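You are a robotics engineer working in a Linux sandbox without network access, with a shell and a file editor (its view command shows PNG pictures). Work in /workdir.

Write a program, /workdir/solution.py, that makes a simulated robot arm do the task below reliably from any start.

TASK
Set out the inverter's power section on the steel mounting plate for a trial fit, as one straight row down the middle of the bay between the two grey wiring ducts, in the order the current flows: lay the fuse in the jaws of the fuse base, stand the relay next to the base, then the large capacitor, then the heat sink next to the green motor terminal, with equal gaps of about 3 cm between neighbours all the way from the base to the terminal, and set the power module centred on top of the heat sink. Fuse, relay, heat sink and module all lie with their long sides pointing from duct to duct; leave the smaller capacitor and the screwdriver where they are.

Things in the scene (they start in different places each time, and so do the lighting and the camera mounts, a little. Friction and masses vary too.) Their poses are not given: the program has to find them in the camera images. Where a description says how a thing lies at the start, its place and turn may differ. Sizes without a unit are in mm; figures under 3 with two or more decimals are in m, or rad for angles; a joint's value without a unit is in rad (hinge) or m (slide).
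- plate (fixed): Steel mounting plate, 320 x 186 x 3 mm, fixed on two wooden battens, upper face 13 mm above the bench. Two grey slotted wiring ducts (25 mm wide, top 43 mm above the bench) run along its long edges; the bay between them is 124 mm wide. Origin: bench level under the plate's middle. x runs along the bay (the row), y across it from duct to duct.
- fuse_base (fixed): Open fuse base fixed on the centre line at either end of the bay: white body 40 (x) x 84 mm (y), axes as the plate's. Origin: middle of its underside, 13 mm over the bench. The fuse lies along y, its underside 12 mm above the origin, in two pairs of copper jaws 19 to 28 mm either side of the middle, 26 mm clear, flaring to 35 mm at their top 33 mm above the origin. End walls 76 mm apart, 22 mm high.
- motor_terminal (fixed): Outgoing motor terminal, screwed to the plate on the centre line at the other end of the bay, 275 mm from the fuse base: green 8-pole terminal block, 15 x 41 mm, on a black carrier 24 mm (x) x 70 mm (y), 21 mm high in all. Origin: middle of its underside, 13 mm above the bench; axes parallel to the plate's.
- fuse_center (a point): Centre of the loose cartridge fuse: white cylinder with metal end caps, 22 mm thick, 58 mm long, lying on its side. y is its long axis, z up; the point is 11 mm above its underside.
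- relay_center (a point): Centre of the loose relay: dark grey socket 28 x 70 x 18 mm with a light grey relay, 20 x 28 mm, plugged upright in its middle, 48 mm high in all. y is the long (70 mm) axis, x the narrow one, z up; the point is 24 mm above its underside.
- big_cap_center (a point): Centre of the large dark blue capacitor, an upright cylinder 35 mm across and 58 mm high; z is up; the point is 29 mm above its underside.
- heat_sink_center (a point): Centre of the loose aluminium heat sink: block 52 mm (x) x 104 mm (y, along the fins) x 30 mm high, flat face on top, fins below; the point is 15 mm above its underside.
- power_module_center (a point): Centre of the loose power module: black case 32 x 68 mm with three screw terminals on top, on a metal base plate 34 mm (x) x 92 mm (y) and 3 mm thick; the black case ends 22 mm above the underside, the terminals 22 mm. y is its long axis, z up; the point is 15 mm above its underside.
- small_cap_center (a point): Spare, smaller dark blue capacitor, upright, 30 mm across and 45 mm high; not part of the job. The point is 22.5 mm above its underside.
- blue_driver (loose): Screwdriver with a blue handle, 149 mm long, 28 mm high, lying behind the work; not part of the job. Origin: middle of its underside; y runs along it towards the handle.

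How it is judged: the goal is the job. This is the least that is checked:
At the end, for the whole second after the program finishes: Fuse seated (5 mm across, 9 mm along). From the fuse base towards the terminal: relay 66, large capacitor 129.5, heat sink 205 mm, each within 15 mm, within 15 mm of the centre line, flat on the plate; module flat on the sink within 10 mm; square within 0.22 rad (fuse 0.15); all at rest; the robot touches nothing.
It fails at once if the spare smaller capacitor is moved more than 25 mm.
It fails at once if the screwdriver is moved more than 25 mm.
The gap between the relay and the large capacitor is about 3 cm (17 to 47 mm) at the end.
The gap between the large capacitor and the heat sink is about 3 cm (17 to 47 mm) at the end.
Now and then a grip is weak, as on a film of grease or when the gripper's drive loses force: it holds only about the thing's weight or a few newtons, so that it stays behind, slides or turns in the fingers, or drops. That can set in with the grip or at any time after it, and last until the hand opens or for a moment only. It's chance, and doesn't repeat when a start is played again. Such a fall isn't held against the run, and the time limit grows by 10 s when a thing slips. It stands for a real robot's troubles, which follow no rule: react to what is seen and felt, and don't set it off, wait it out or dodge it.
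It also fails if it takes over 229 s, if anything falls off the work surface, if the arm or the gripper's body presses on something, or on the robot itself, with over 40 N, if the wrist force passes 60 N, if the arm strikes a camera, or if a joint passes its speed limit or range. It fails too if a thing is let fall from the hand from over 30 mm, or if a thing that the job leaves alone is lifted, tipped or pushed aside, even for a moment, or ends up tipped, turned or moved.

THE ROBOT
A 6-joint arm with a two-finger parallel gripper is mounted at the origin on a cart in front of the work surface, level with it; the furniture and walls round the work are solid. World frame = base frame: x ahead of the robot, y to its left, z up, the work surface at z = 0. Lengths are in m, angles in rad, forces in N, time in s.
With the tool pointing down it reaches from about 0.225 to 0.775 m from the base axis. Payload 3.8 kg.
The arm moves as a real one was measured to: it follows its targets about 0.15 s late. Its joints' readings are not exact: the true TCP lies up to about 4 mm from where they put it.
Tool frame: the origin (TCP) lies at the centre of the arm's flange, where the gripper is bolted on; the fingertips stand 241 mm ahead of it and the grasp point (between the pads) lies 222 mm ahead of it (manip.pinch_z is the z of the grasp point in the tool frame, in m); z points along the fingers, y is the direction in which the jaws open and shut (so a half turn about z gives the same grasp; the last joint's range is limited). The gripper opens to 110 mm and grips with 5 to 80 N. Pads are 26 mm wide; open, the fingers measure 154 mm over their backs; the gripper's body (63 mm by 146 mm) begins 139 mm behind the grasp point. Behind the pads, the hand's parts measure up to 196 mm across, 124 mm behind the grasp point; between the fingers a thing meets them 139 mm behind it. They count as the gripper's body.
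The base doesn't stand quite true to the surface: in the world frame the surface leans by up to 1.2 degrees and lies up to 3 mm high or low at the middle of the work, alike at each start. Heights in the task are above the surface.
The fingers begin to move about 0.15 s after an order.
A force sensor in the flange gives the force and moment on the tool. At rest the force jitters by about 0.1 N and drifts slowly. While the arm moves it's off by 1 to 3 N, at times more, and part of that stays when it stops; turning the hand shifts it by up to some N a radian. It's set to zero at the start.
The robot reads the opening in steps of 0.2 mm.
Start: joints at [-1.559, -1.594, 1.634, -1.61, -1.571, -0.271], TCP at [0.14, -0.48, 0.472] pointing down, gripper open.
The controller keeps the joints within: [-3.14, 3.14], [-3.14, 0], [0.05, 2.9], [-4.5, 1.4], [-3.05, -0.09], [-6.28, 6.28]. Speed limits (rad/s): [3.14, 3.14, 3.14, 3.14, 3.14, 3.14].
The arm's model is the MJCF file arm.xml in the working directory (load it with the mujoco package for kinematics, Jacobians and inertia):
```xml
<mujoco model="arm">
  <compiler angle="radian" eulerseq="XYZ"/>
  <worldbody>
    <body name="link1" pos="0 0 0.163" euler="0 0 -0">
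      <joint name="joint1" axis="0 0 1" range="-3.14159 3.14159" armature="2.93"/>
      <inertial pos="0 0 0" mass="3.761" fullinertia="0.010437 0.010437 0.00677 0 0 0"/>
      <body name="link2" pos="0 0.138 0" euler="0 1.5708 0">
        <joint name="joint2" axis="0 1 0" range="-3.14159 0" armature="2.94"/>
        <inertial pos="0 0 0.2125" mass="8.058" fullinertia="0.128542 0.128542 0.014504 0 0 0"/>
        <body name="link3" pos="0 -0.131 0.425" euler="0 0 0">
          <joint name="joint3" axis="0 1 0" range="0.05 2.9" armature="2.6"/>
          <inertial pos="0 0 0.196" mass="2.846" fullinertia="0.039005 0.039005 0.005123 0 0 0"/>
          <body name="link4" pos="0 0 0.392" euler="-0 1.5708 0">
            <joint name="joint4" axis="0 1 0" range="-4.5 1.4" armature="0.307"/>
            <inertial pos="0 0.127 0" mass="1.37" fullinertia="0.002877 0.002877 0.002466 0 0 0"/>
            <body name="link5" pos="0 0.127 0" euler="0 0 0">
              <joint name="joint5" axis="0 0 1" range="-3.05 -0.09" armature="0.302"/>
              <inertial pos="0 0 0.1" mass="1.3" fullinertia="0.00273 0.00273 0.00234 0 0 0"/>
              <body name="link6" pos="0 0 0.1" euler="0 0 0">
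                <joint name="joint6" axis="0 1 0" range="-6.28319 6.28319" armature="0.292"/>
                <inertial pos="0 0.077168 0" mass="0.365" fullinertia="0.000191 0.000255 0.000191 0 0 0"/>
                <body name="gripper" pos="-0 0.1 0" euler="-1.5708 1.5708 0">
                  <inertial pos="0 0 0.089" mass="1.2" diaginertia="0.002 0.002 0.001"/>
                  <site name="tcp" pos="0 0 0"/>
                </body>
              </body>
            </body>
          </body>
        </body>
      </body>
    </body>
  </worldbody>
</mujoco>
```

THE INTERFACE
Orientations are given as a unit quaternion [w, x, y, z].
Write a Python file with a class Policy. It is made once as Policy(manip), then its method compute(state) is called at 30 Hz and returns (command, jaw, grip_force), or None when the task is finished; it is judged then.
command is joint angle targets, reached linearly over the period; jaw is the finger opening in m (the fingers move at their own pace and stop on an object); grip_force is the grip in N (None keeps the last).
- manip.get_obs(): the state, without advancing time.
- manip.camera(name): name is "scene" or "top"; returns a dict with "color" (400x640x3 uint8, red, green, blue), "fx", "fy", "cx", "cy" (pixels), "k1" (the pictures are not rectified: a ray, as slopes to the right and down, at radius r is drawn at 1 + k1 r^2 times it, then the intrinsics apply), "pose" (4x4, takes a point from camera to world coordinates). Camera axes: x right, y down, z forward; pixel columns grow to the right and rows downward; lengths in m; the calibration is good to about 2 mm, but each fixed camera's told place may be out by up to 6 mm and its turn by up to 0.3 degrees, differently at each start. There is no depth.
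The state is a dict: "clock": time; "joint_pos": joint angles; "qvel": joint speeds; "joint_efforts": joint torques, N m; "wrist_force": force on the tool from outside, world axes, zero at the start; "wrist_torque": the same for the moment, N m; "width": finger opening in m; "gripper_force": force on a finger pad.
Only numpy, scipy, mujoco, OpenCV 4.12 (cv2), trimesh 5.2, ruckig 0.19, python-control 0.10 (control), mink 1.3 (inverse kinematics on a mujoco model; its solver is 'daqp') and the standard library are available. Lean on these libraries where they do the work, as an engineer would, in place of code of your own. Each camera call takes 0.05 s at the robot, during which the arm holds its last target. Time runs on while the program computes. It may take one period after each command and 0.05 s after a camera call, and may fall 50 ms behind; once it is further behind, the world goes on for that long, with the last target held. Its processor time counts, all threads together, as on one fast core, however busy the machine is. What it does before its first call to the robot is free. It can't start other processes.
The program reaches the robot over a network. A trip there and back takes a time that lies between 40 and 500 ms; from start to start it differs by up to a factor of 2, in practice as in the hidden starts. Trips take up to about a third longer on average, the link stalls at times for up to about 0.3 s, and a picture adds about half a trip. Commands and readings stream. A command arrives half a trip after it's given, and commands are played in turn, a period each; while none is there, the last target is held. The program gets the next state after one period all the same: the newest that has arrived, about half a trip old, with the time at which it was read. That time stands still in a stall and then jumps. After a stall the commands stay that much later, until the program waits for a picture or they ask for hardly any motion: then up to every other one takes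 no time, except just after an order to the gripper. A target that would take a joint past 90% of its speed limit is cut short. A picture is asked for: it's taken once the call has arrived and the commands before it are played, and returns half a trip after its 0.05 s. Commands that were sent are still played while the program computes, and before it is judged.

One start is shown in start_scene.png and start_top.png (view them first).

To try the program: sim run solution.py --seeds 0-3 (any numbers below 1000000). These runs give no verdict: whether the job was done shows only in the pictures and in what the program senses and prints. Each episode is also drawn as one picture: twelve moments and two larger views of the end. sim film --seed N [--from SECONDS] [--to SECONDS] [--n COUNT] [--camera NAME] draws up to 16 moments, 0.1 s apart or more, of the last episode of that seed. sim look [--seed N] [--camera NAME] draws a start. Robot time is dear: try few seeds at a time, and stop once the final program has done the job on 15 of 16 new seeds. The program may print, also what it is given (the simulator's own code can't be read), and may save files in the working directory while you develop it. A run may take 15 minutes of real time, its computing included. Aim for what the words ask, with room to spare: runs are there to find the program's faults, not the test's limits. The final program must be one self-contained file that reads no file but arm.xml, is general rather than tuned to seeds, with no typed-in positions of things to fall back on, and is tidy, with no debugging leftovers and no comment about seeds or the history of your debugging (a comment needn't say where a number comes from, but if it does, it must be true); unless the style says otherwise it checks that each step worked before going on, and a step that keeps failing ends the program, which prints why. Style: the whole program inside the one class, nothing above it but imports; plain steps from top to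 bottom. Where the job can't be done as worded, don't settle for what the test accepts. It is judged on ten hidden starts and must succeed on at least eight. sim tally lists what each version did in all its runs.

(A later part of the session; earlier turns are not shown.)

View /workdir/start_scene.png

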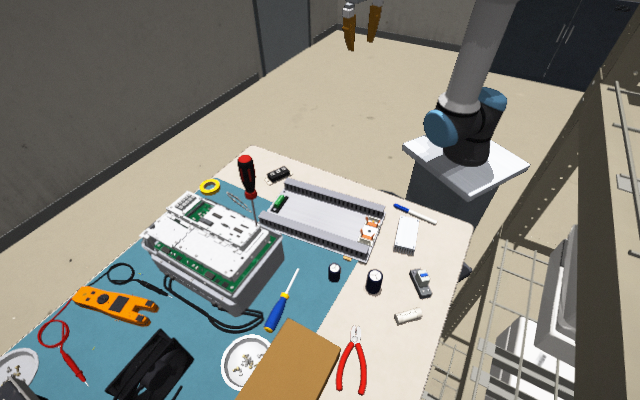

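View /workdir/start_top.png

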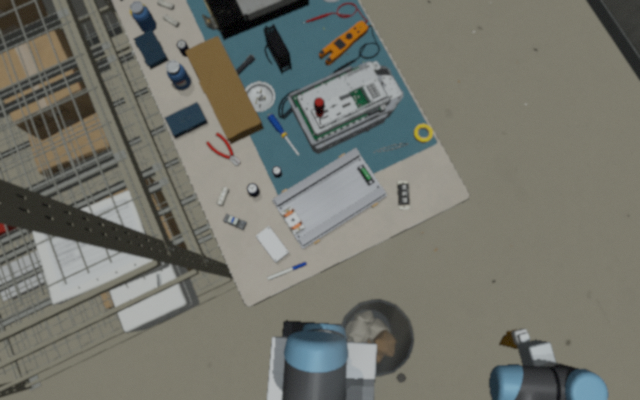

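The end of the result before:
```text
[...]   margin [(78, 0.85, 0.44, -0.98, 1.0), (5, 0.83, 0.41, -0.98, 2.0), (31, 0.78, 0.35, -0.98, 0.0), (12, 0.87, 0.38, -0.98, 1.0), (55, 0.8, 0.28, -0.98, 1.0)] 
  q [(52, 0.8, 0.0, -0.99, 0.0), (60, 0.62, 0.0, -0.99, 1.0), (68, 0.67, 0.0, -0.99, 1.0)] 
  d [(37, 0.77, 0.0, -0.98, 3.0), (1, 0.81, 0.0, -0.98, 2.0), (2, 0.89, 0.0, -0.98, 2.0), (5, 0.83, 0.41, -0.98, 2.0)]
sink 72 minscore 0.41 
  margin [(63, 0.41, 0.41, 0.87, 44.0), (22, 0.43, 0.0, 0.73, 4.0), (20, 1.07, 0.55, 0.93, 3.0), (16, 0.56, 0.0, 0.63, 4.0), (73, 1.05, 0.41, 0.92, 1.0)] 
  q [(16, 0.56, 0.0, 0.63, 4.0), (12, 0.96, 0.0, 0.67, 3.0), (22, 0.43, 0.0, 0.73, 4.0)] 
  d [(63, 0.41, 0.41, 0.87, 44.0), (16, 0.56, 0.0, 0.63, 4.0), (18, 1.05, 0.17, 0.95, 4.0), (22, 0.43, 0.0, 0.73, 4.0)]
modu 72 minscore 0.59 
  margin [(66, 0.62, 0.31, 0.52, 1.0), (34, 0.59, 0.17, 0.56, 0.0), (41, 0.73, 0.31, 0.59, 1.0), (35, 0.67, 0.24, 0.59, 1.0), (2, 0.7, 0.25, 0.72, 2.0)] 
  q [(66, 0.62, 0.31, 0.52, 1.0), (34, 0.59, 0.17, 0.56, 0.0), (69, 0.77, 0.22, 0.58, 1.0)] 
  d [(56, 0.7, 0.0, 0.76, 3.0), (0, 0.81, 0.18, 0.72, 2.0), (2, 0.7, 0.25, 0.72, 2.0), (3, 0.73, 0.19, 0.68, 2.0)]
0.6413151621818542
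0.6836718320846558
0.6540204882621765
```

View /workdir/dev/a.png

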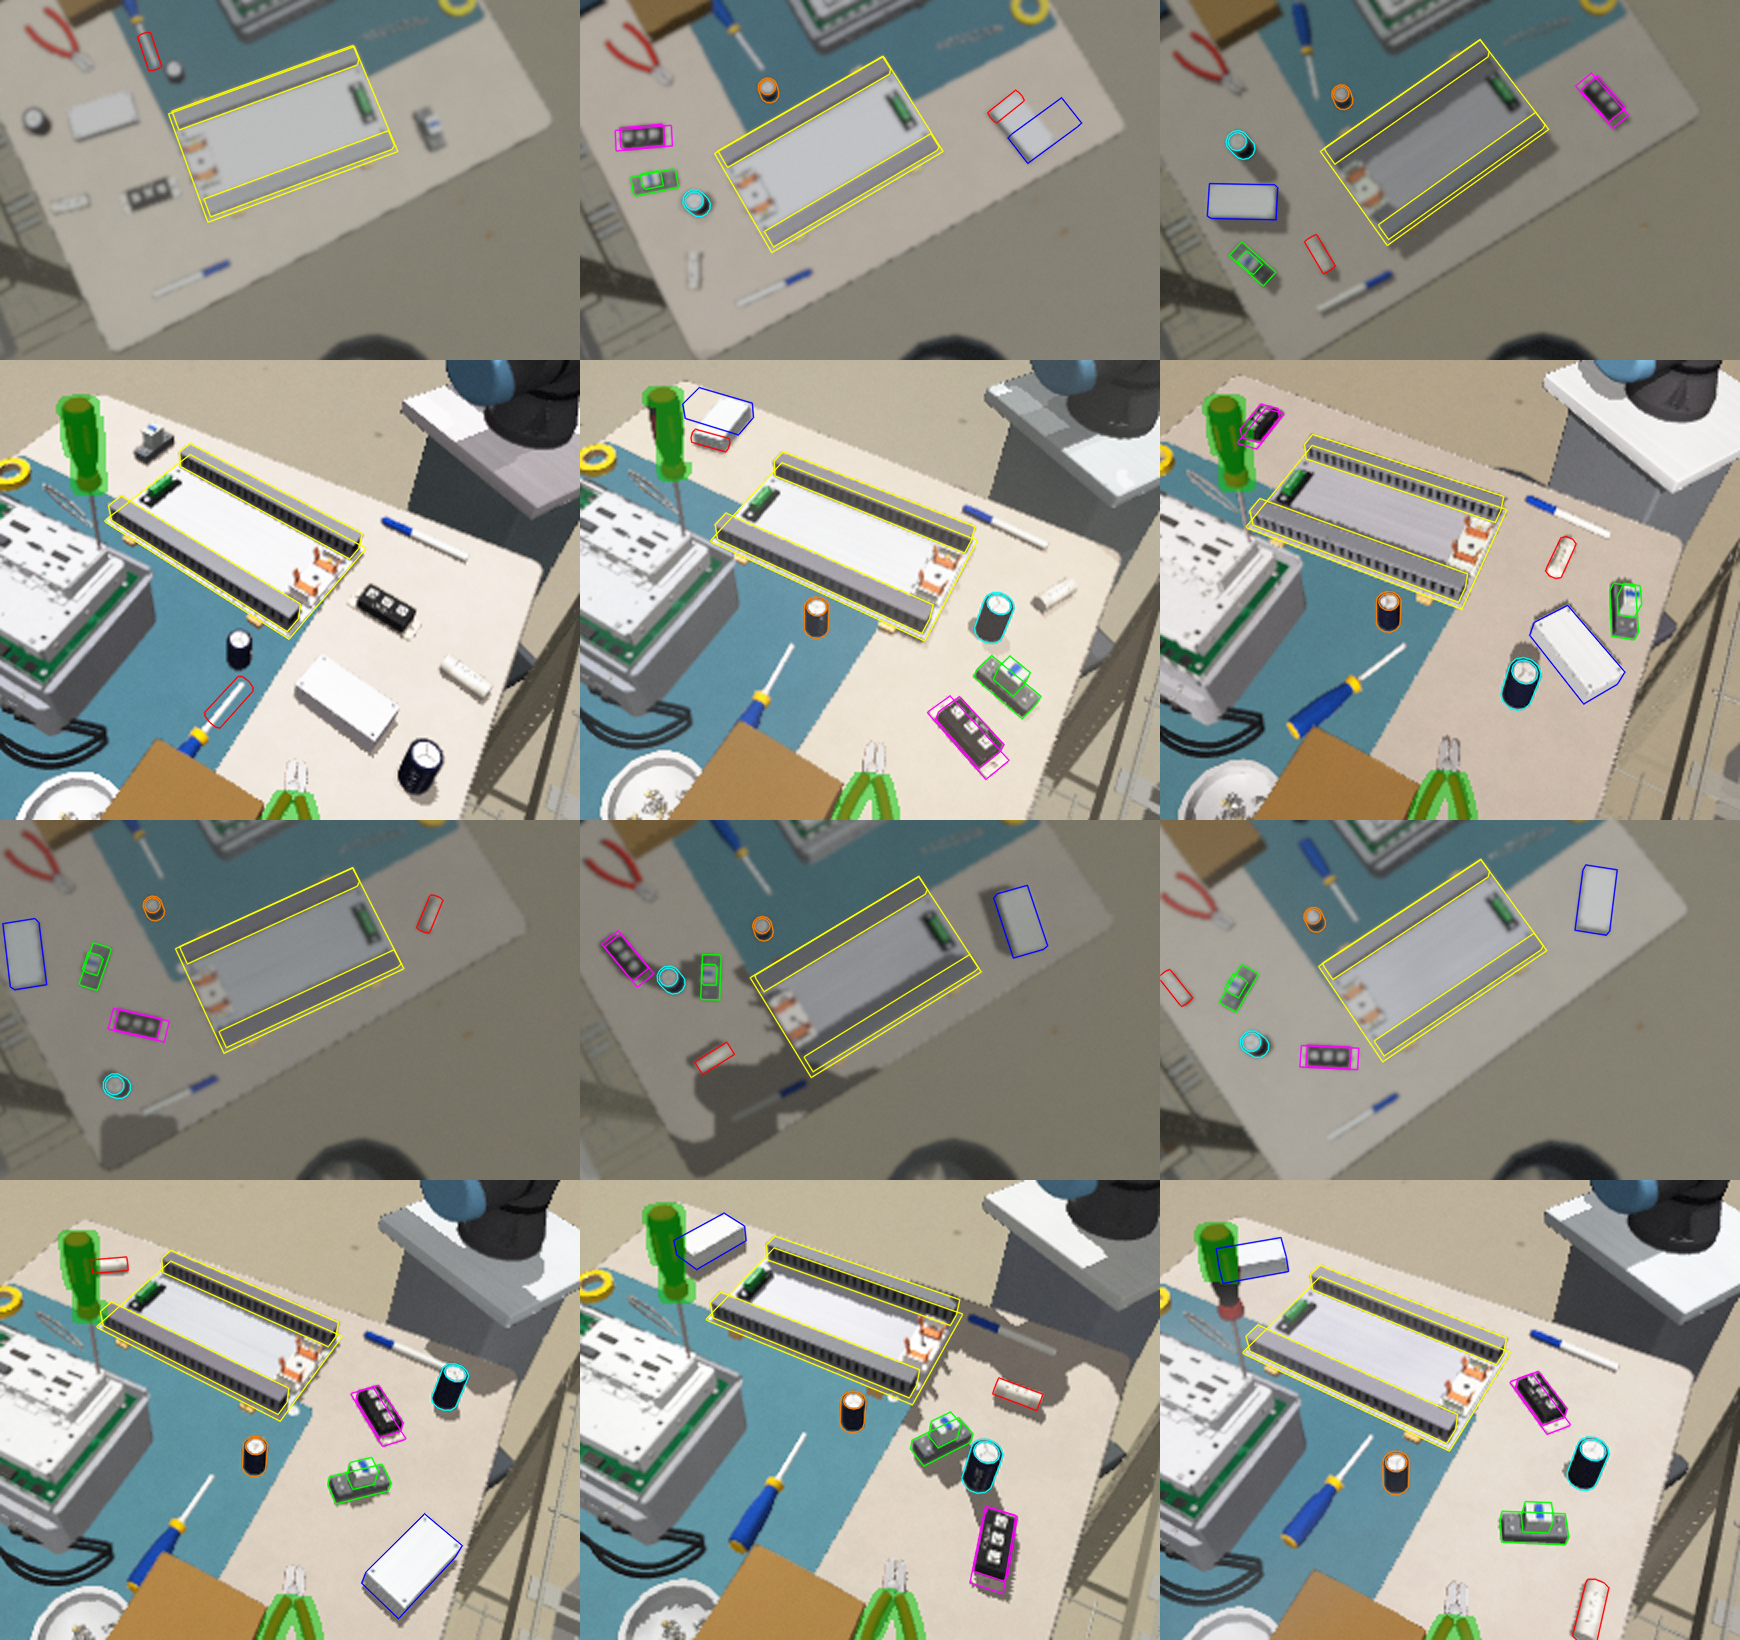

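```bash
cd /workdir; cat > dev/t7.py <<'E'
from rep import *
O=pickle.load(open('data/off.pkl','rb'));B,Mo=pickle.load(open('data/cal0.pkl','rb'));rows=[];A=[]
for s in O:
    P=O[s][2]
    if len(P)<7 or s in(22,63,16): continue
    p=Policy(M(pickle.load(open(f'data/look/{s}.pkl','rb'))));p.bench=B;p.mount=Mo;r=[s];ims=[]
    for n in p.BLUR:
        c=p.picture(n);g=lambda k,pts:np.median(p.sample(c,c['image'],p.apply(P[k],pts)),0)[1]
        r+=[c['white'][1],g('plate',[[x,y,.043] for x in(-.1,0,.1) for y in (-.0745,.0745)]),g('plate',[[x,0,.013] for x in(-.05,0,.05)]),g('sink',[[0,y,.015] for y in(-.02,0,.02)]),g('fuse',[[x,y,.011] for y in np.arange(-.02,.021,.005) for x in(-.003,0,.003)])]
        Y,X=np.mgrid[-.045:.045:.0005,-.025:.025:.0005];uv=p.project(c,p.apply(P['fuse'],np.dstack([X,Y,0*X+.005]))).astype(np.float32)
        ims.append((cv2.remap(c['image'],uv[...,0],uv[...,1],cv2.INTER_CUBIC)-.55)*300)
    rows.append(r);A.append((r[1],np.hstack(ims)))
rows=np.array(sorted(rows,key=lambda r:r[1]));print(rows[::2].round(2));A.sort(key=lambda a:a[0]);save('dev/a.png',grid([a for _,a in A],9))
E
python dev/t7.py
```

View /workdir/dev/a.png

```text
[[ 23.   124.     0.84   1.12   1.39   1.36 174.     0.85   1.17   1.41   1.43]
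 [ 58.   130.     0.75   1.06   1.21   1.1  202.     0.68   1.11   1.23   1.16]
 [ 79.   132.     0.77   0.98   1.28   1.09 202.     0.67   0.99   1.23   1.19]
 [ 45.   134.     0.8    1.01   1.31   1.13 185.     0.74   1.01   1.3    1.14]
 [ 17.   135.     0.86   1.13   1.26   1.14 201.     0.7    1.01   1.19   1.16]
 [ 72.   135.     0.83   1.04   1.12   1.06 200.5    0.82   1.08   1.18   1.19]
 [ 44.   139.     0.84   1.12   1.17   1.09 194.     0.82   1.19   1.21   1.04]
 [ 55.   140.     0.94   1.19   1.27   1.12 213.     0.84   1.06   1.14   1.12]
 [ 25.   141.     0.86   1.11   1.25   1.24 174.5    0.85   1.2    1.33   1.39]
 [ 69.   141.     0.87   1.06   1.15   1.06 220.     0.8    1.02   1.13   1.12]
 [ 52.   142.     0.78   1.09   1.29   1.13 169.     0.73   1.14   1.38   1.32]
 [ 71.   143.     0.88   1.13   1.24   1.13 209.     0.77   1.12   1.18   1.13]
 [ 19.   144.     0.81   1.1    1.25   1.12 204.     0.66   1.07   1.21   1.19]
 [ 47.   144.     0.91   1.19   1.26   1.12 209.     0.81   1.11   1.18   1.17]
 [ 57.   145.     0.86   1.06   1.25   1.12 210.     0.8    1.04   1.19   1.14]
 [ 50.   147.     0.78   1.12   1.3    1.2  198.     0.72   1.12   1.2    1.18]
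 [ 77.   147.     0.83   1.13   1.19   1.08 204.     0.88   1.21   1.21   1.17]
 [ 13.   149.     0.86   1.17   1.32   1.14 211.     0.73   1.11   1.19   1.13]
 [ 26.   149.     0.81   1.05   1.23   1.11 218.     0.73   1.03   1.14   1.11]
 [ 56.   149.     0.81   1.11   1.2    1.13 189.     0.76   1.16   1.25   1.25]
 [ 65.   150.     0.86   1.1    1.25   1.19 191.     0.87   1.15   1.25   1.24]
 [  6.   151.     0.89   1.13   1.14   1.07 220.     0.78   1.05   1.13   1.07]
 [ 37.   152.     0.82   1.03   1.21   1.12 211.     0.73   1.     1.18   1.15]
 [ 48.   152.     0.88   1.18   1.28   1.13 213.     0.79   1.07   1.14   1.02]
 [ 42.   153.     0.87   1.15   1.19   1.1  218.     0.69   1.02   1.14   1.11]
 [ 75.   153.     0.92   1.25   1.29   1.14 210.     0.72   1.08   1.12   1.14]
 [ 34.   156.     0.87   1.13   1.21   1.09 214.     0.7    1.04   1.17   1.15]
 [ 54.   157.     0.86   1.14   1.18   1.08 215.     0.7    1.07   1.17   1.15]
 [ 31.   159.     0.92   1.23   1.23   1.09 219.     0.69   1.07   1.11   1.11]
 [ 62.   160.     0.85   1.1    1.14   1.06 225.     0.8    1.07   1.11   1.08]
 [ 43.   161.     0.88   1.01   1.2    1.08 214.     0.83   0.99   1.18   1.12]
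 [ 61.   162.     0.92   1.19   1.2    1.1  221.     0.78   1.05   1.12   1.09]
 [ 39.   165.     0.81   1.16   1.19   1.12 214.     0.72   1.09   1.15   1.13]
 [  5.   167.     0.85   1.1    1.14   1.04 235.     0.78   1.02   1.08   1.07]
 [  4.   174.     0.8    1.03   1.13   1.05 225.     0.72   1.01   1.12   1.08]]
```

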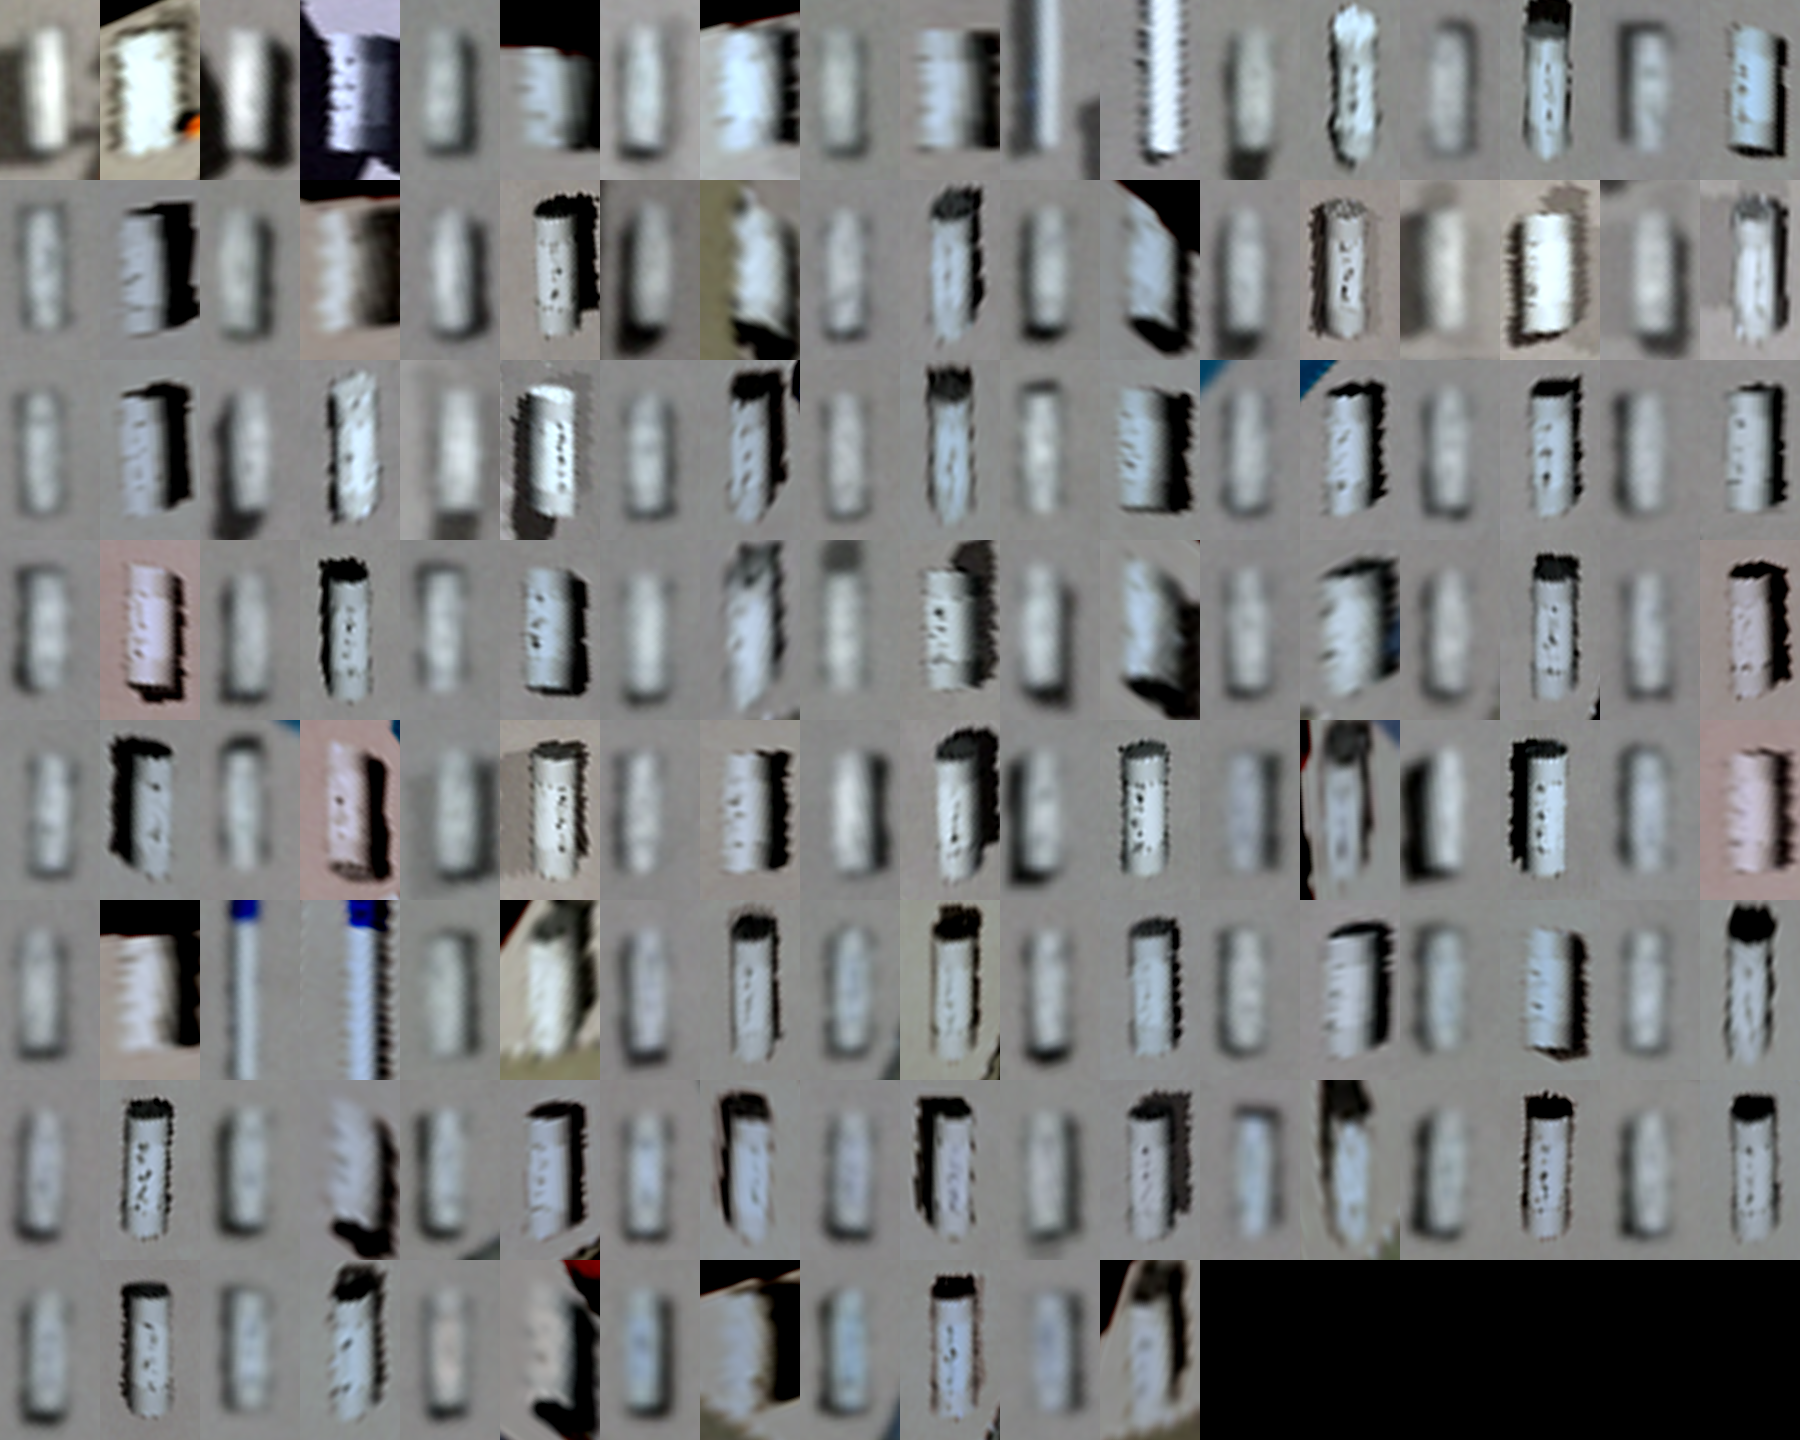

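```bash
cd /workdir; PYTHONPATH=dev python - <<'E'
from ed import *
meth('find_parts','''
    def find_part(self, name):
        """Find a part standing on the bench, clear of the things already found."""
        shape, others = self.shape[name], self.others(name)
        turns = self.turns(1 if name in ("capacitor", "spare") else 16, np.pi)
        spots = self.work_area(0.003, self.drop(name))
        for other, pose in others:
            local = self.apply(np.linalg.inv(pose), spots)
            spots = spots[np.any(abs(local[:, :2]) > self.corners(other).max(0)[:2] + 0.015, axis=1)]
        score = self.match(self.cams["top"], shape, turns, spots)

        # A true match must also beat the explanation that it is bare bench, lit or in shadow.
        cams = [{**cam, "empty": cam["image"].mean(-1, keepdims=True).clip(0.55, 1.0).repeat(3, -1)}
                for cam in self.cams.values()]
        places = []
        for _ in range(14):
            i, j = np.unravel_index(score.argmax(), score.shape)
            score[np.linalg.norm(spots - spots[i], axis=1) < 0.025] = -1
            match, pose = self.match_near(cams, shape, self.frame(spots[i]) @ turns[j], 0.008, (-0.12, 0, 0.12))
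            if self.distance(self.apply(pose, self.skin[name]), others) > 0.002:
                places.append((match + 0.2 * self.evidence(name, pose, cams)[1], pose))
        score, self.pose[name] = max(places, key=lambda place: place[0], default=(0, None))
        if score < 0.35:
            raise RuntimeError(f"the {name} is not to be seen")
        return places
''')
meth('likely_places','XXX');rep('\n\nXXX','')
rep("        self.find_parts()\n","        for name in self.loose:\n            self.find_part(name)\n")
rep('["fuse", "relay", "capacitor", "spare", "sink", "module"]','["capacitor", "spare", "module", "sink", "relay", "fuse"]   # the most distinct first')
rep('(0.6 + 0.4 * up[:, None])','(0.55 + 0.45 * up[:, None])')
rep('''        angles = (np.arange(8) + 0.5) * np.pi / 4
        octagon = 11.9 * np.c_[np.cos(angles), np.zeros(8), np.sin(angles)]
''','''        angles = (np.arange(12) + 0.5) * np.pi / 6
        rim = 11.39 * np.c_[np.cos(angles), np.zeros(12), np.sin(angles)]
''')
rep('octagon - [0, 29, 0], octagon + [0, 29, 0], white','rim - [0, 29, 0], rim + [0, 29, 0], (1.12, 1.16, 1.18)')
rep('(1.22, 1.27, 1.37)','(1.15, 1.2, 1.28)')
rep('''        red = cv2.blur(cam["image"] @ np.float32([0.46, -1, 0]), (2, 2)) > 0.01
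''','''        r, g, b = cv2.split(cv2.blur(cam["image"], (3, 3)))
        red = (r - g > 0.15) & (g - b < 0.15 * (r - g))
''')
rep('np.ones((5, 9))','np.ones((3, 7))')
rep("o=p.find_parts()","o=[p.find_part(n) for n in p.loose]",'dev/off.py')
rep("if all(np.linalg.norm((b-p.pose[k])[:2,3])>.04 for k in p.loose)","if np.linalg.norm((b-p.pose[n])[:2,3])>.04",'dev/off.py')
rep("    for k,P in p.pose.items():\n","    for k,P in p.pose.items():\n        if P is None: continue\n",'dev/off.py')
rep(" or s in(22,63,16)","",'dev/t7.py');rep("print(rows[::2].round(2));","",'dev/t7.py')
E
python dev/off.py "range(80)" | sort -n > data/off.txt; python dev/sum.py; python dev/t7.py
```

View /workdir/dev/a.png

```text
0  capa 0.86/0.58 q0.68 d3 spar 0.75/0.27 q-0.99 d0 modu 0.83/0.42 q0.71 d2 sink 1.05/0.15 q0.93 d3 rela 0.76/0.21 q0.86 d2 fuse 0.90/0.81 q0.88 d1 t 1.5 3.7 0.6
fuse 80 minscore 0.62 
  margin [(77, 0.69, 0.69, 0.9, 6.0), (57, 0.82, 0.81, 0.87, 1.0), (2, 0.74, 0.73, 0.84, 2.0), (11, 0.68, 0.66, 0.86, 3.0), (48, 0.77, 0.75, 0.85, 2.0)] 
  q [(74, 0.75, 0.68, 0.73, 2.0), (20, 0.62, 0.5, 0.74, 3.0), (68, 0.82, 0.68, 0.75, 3.0)] 
  d [(70, 0.75, 0.73, 0.79, 10.0), (65, 0.75, 0.68, 0.91, 9.0), (30, 0.77, 0.65, 0.93, 8.0), (76, 0.81, 0.62, 0.88, 7.0)]
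rela 80 minscore 0.58 
  margin [(20, 0.58, 0.26, 0.73, 2.0), (68, 0.73, 0.41, 0.85, 1.0), (31, 0.74, 0.39, 0.8, 2.0), (30, 0.64, 0.29, 0.81, 2.0), (48, 0.77, 0.4, 0.79, 1.0)] 
  q [(20, 0.58, 0.26, 0.73, 2.0), (64, 0.81, 0.37, 0.75, 1.0), (38, 0.85, 0.37, 0.76, 0.0)] 
  d [(21, 0.82, 0.36, 0.77, 3.0), (46, 0.83, 0.35, 0.82, 3.0), (67, 0.82, 0.33, 0.82, 3.0), (0, 0.76, 0.21, 0.86, 2.0)]
capa 80 minscore 0.7 
  margin [(29, 0.7, 0.59, 0.66, 2.0), (33, 0.83, 0.6, 0.68, 1.0), (20, 0.83, 0.59, 0.73, 3.0), (1, 0.87, 0.61, 0.81, 1.0), (21, 0.86, 0.6, 0.74, 2.0)] 
  q [(60, 0.8, 0.5, 0.55, 2.0), (37, 0.87, 0.56, 0.58, 2.0), (68, 0.83, 0.53, 0.6, 1.0)] 
  d [(0, 0.86, 0.58, 0.68, 3.0), (12, 0.98, 0.62, 0.79, 3.0), (20, 0.83, 0.59, 0.73, 3.0), (24, 0.86, 0.59, 0.77, 3.0)]
spar 80 minscore 0.64 
  margin [(21, 0.75, 0.55, -0.98, 1.0), (48, 0.72, 0.52, -0.98, 0.0), (76, 0.7, 0.47, -0.99, 0.0), (79, 0.7, 0.44, -0.98, 1.0), (15, 0.73, 0.47, -0.98, 1.0)] 
  q [(0, 0.75, 0.27, -0.99, 0.0), (10, 0.73, 0.36, -0.99, 2.0), (25, 0.73, 0.36, -0.99, 1.0)] 
  d [(1, 0.75, 0.38, -0.98, 3.0), (37, 0.72, 0.41, -0.98, 3.0), (5, 0.76, 0.45, -0.98, 2.0), (6, 0.71, 0.34, -0.98, 2.0)]
sink 80 minscore 0.82 
  margin [(73, 0.96, 0.52, 0.92, 1.0), (27, 1.01, 0.56, 0.91, 1.0), (32, 0.94, 0.47, 0.84, 1.0), (1, 0.91, 0.44, 0.93, 3.0), (71, 0.96, 0.48, 0.96, 0.0)] 
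  q [(78, 0.96, 0.06, 0.79, 2.0), (32, 0.94, 0.47, 0.84, 1.0), (64, 0.99, 0.1, 0.85, 1.0)] 
  d [(52, 0.86, 0.36, 0.95, 5.0), (30, 0.97, 0.11, 0.92, 4.0), (49, 0.96, 0.1, 0.96, 4.0), (70, 1.02, 0.09, 0.97, 4.0)]
modu 80 minscore 0.64 
  margin [(34, 0.65, 0.39, 0.56, 1.0), (65, 0.77, 0.49, 0.7, 0.0), (3, 0.73, 0.44, 0.67, 1.0), (66, 0.68, 0.39, 0.52, 1.0), (27, 0.88, 0.58, 0.79, 1.0)] 
  q [(66, 0.68, 0.39, 0.52, 1.0), (34, 0.65, 0.39, 0.56, 1.0), (35, 0.73, 0.42, 0.58, 1.0)] 
  d [(56, 0.72, 0.37, 0.76, 3.0), (67, 0.82, 0.42, 0.74, 3.0), (0, 0.83, 0.42, 0.71, 2.0), (2, 0.73, 0.35, 0.72, 2.0)]
```

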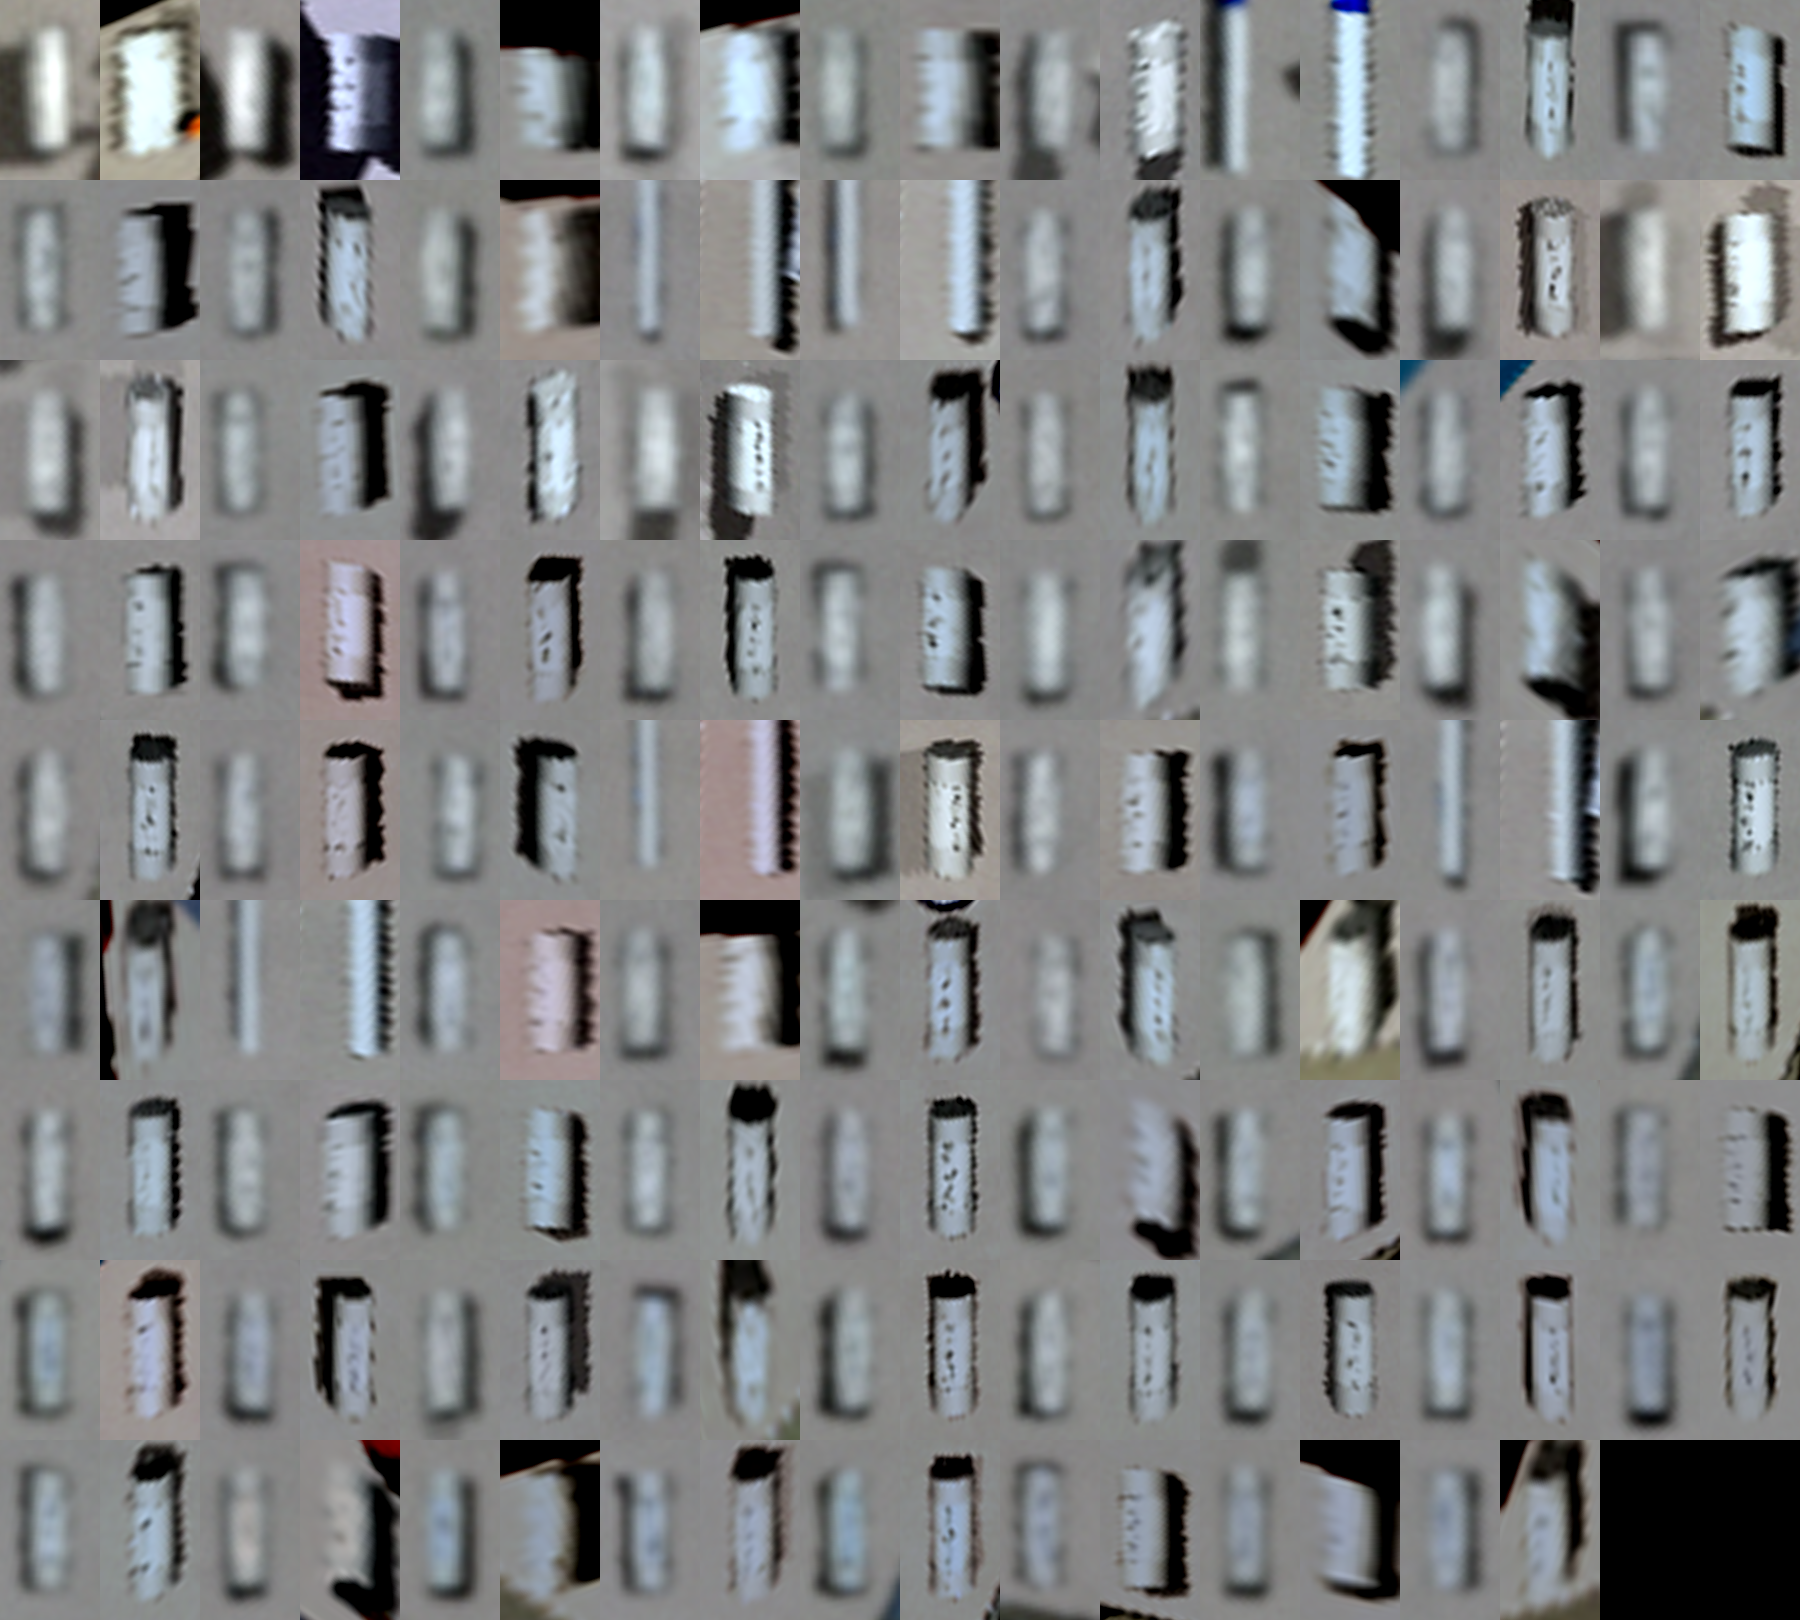

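```bash
cd /workdir; PYTHONPATH=dev python - <<'E'
from ed import *
rep('''            "relay": [box(28, 70''','''            "pen": [self.solid(0.5 * rim + [0, a, 0], 0.5 * rim + [0, b, 0], colour)
                    for a, b, colour in ((-63, 19, (1.2, 1.23, 1.28)), (19, 63, (0.2, 0.33, 0.95)))],
            "relay": [box(28, 70''')
rep('''        turns = self.turns(1 if name in ("capacitor", "spare") else 16, np.pi)
''','''        turns = self.turns(32)[:{"capacitor": 1, "spare": 1, "pen": 32}.get(name, 16)]
''')
rep('self.turns(72, 2 * np.pi)','self.turns(72)');rep('self.turns(20, 2 * np.pi)','self.turns(20)')
rep('def turns(self, count, span):','def turns(self, count):');rep('span * k / count','2 * np.pi * k / count')
rep('''        score, self.pose[name] = max(places, key=lambda place: place[0], default=(0, None))
        if score < 0.35:
            raise''','''        score, pose = max(places, key=lambda place: place[0], default=(0, None))
        if score > 0.4:
            self.pose[name] = pose
        elif name in self.holds:
            raise''')
rep('''        for name in self.loose:
            self.find_part(name)
        self.calibrate(self.loose)
''','''        for name in "capacitor", "spare", "module", "sink", "relay", "pen", "fuse":
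            self.find_part(name)
        self.calibrate(self.holds)
''')
rep('# 3. Find the loose parts, which also serve to refine the calibration.','''# 3. Find the loose parts, the most distinct first, and refine the calibration with them.
        #    The spare capacitor and the pen are found so as not to be mistaken for parts, or touched.''')
rep('''        self.loose = ["capacitor", "spare", "module", "sink", "relay", "fuse"]   # the most distinct first
        self.skin = {name: np.vstack([self.surface(solid) for solid in self.shape[name]])
                     for name in self.loose + ["plate"]}
''','''        self.skin = {name: np.vstack([self.surface(solid) for solid in shape]) for name, shape in self.shape.items()}
''')
rep('for other in self.loose:\n            if other == name or','for other in self.pose:\n            if other in (name, "plate") or')
rep('''        if self.distance(self.apply(pose, self.skin[name]), others) > 0.002:''','''        if self.distance(self.apply(pose, 0.8 * self.skin[name]), others) > 0:''')
f='dev/off.py'
rep("o=[p.find_part(n) for n in p.loose]",'p.loose=["capacitor", "spare", "module", "sink", "relay", "pen", "fuse"];o=[p.find_part(n) for n in p.loose]',f);rep("p.calibrate(p.loose)","p.calibrate(p.holds)",f)
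rep("            me=max(","            if n not in p.pose: continue\n            me=max(",f)
rep("sink modu","sink modu pen",'dev/sum.py')
E
python dev/off.py "range(80)" | sort -n > data/off.txt; python dev/sum.py | sed -n '1,4p;25,28p'; python dev/t7.py
cat > dev/t8.py <<'E'
# planning on the detected layouts
from rep import *
O=pickle.load(open('data/off.pkl','rb'));B,Mo=pickle.load(open('data/cal0.pkl','rb'))
def one(s):
    p=Policy(None);p.bench=B;p.pose=dict(O[s][2]);p.start=dict(p.pose);p.q=np.array([-1.559,-1.594,1.634,-1.61,-1.571,-.271]);p.state={'joint_pos':p.q};p.hand=p.felt_hand()
    for _ in p.move(p.frame([.31,-.13,.15])@p.DOWN):pass
    order=p.working_order();t=time.process_time();out=[]
    while order:
        try: pl=p.next_move(order)
        except RuntimeError as e: print(s,e,p.pose[order[0]][:3,3],p.RACK@p.pose[order[0]][:,3]);break
        n=pl['name'];lean=np.arccos(-pl['pick'][2,2].clip(-1,1))
        if n!=order[0] or lean>.01 or pl['opening']-pl['width']<.011 or pl['release']-pl['width']<.011: print(s,n,order[0],'lean %.2f'%lean,pl['width'],round(pl['opening'],3),round(pl['release'],3),'rack %.3f'%(p.RACK@p.pose[n][:,3]))
        out.append((p.RACK@p.pose[n][:,3],np.hypot(*p.pose[n][:2,3]),np.arctan2(*p.pose[n][1::-1,3])))
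        p.pose[n]=pl['goal'];order.remove(n)
    return out
from multiprocessing import Pool
a=np.array(sum(Pool(4).map(one,list(O)),[]));print(a.min(0),a.max(0),np.sort(a[:,0])[:20])
E
time python dev/t8.py | sort -n
```

View /workdir/dev/a.png

```text
0  capa 0.86/0.58 q0.70 d2 spar 0.75/0.27 q-0.99 d0 modu 0.83/0.42 q0.71 d2 sink 1.05/0.15 q0.93 d2 rela 0.76/0.21 q0.87 d2 pen 0.94/0.94 q-0.97 d0 fuse 0.90/0.44 q0.88 d1 t 1.5 5.5 0.5
fuse 80 minscore 0.59 
  margin [(66, 0.83, 0.79, 0.9, 0.0), (21, 0.84, 0.77, 0.84, 4.0), (7, 0.81, 0.74, 0.86, 2.0), (64, 0.64, 0.57, 0.89, 4.0), (52, 0.76, 0.65, 0.75, 1.0)] 
  q [(74, 0.75, 0.43, 0.72, 2.0), (20, 0.62, 0.5, 0.74, 3.0), (52, 0.76, 0.65, 0.75, 1.0)] 
  d [(56, 0.72, 0.37, 0.76, 3.0), (67, 0.82, 0.42, 0.74, 3.0), (0, 0.83, 0.42, 0.71, 2.0), (2, 0.73, 0.35, 0.72, 2.0)]
pen 80 minscore 0.68 
  margin [(0, 0.94, 0.94, -0.97, 0.0), (21, 0.89, 0.89, -0.97, 0.0), (29, 0.94, 0.94, -0.97, 0.0), (33, 0.9, 0.9, -0.98, 0.0), (48, 0.97, 0.97, -0.97, 0.0)] 
  q [(3, 0.93, 0.92, -0.98, 0.0), (4, 0.9, 0.77, -0.98, 0.0), (10, 0.91, 0.87, -0.98, 0.0)] 
[ 0.057  0.375 -0.508] [0.732 0.722 0.664] [0.057 0.062 0.063 0.063 0.063 0.064 0.064 0.065 0.065 0.067 0.067 0.067 0.07  0.071 0.073 0.073 0.073 0.074 0.074 0.075]
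3 capacitor capacitor lean 0.10 0.035 0.053 0.047 rack 0.067
4 sink sink lean 0.10 0.052 0.07 0.064 rack 0.077
7 capacitor capacitor lean 0.26 0.035 0.053 0.047 rack 0.063
8 fuse fuse lean 0.28 0.022 0.04 0.034 rack 0.065
11 module module lean 0.10 0.032 0.05 0.044 rack 0.081
13 fuse fuse lean 0.28 0.022 0.04 0.034 rack 0.064
16 fuse fuse lean 0.10 0.022 0.04 0.034 rack 0.074
16 module module lean 0.10 0.032 0.05 0.044 rack 0.074
27 module module lean 0.10 0.032 0.05 0.044 rack 0.081
36 fuse fuse lean 0.10 0.022 0.04 0.034 rack 0.071
46 fuse fuse lean 0.28 0.022 0.04 0.034 rack 0.062
57 capacitor capacitor lean 0.26 0.035 0.053 0.047 rack 0.063
58 sink sink lean 0.10 0.052 0.07 0.064 rack 0.082
59 fuse fuse lean 0.10 0.022 0.04 0.034 rack 0.067
61 sink sink lean 0.10 0.052 0.07 0.064 rack 0.075
62 capacitor capacitor lean 0.10 0.035 0.053 0.047 rack 0.063
67 module module lean 0.10 0.032 0.05 0.044 rack 0.065
69 module module lean 0.26 0.068 0.086 0.08 rack 0.057
71 module module lean 0.10 0.032 0.05 0.044 rack 0.064
77 sink sink lean 0.10 0.052 0.07 0.064 rack 0.083
79 sink sink lean 0.10 0.052 0.064 0.064 rack 0.070
multiprocessing.pool.RemoteTraceback: 
"""
Traceback (most recent call last):
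  File "/workdir/dev/off.py", line 34, in one
    return overlay(p,'top'),overlay(p,'scene'),p.pose
           ~~~~~~~^^^^^^^^^
  File "/workdir/dev/off.py", line 17, in overlay
    cv2.polylines(im,[cv2.convexHull((uv*16).astype(np.int32))],True,cols[k],1,cv2.LINE_AA,4)
                                                                     ~~~~^^^
KeyError: 'pen'
"""

The above exception was the direct cause of the following exception:

Traceback (most recent call last):
  File "/workdir/dev/off.py", line 37, in <module>
    S=eval(sys.argv[1]);R=Pool(4).map(one,S,1);pickle.dump(dict(zip(S,R)),open('data/off.pkl','wb'))
                          ~~~~~~~~~~~^^^^^^^^^
KeyError: 'pen'

real	0m7.476s
user	0m28.388s
sys	0m0.111s
```

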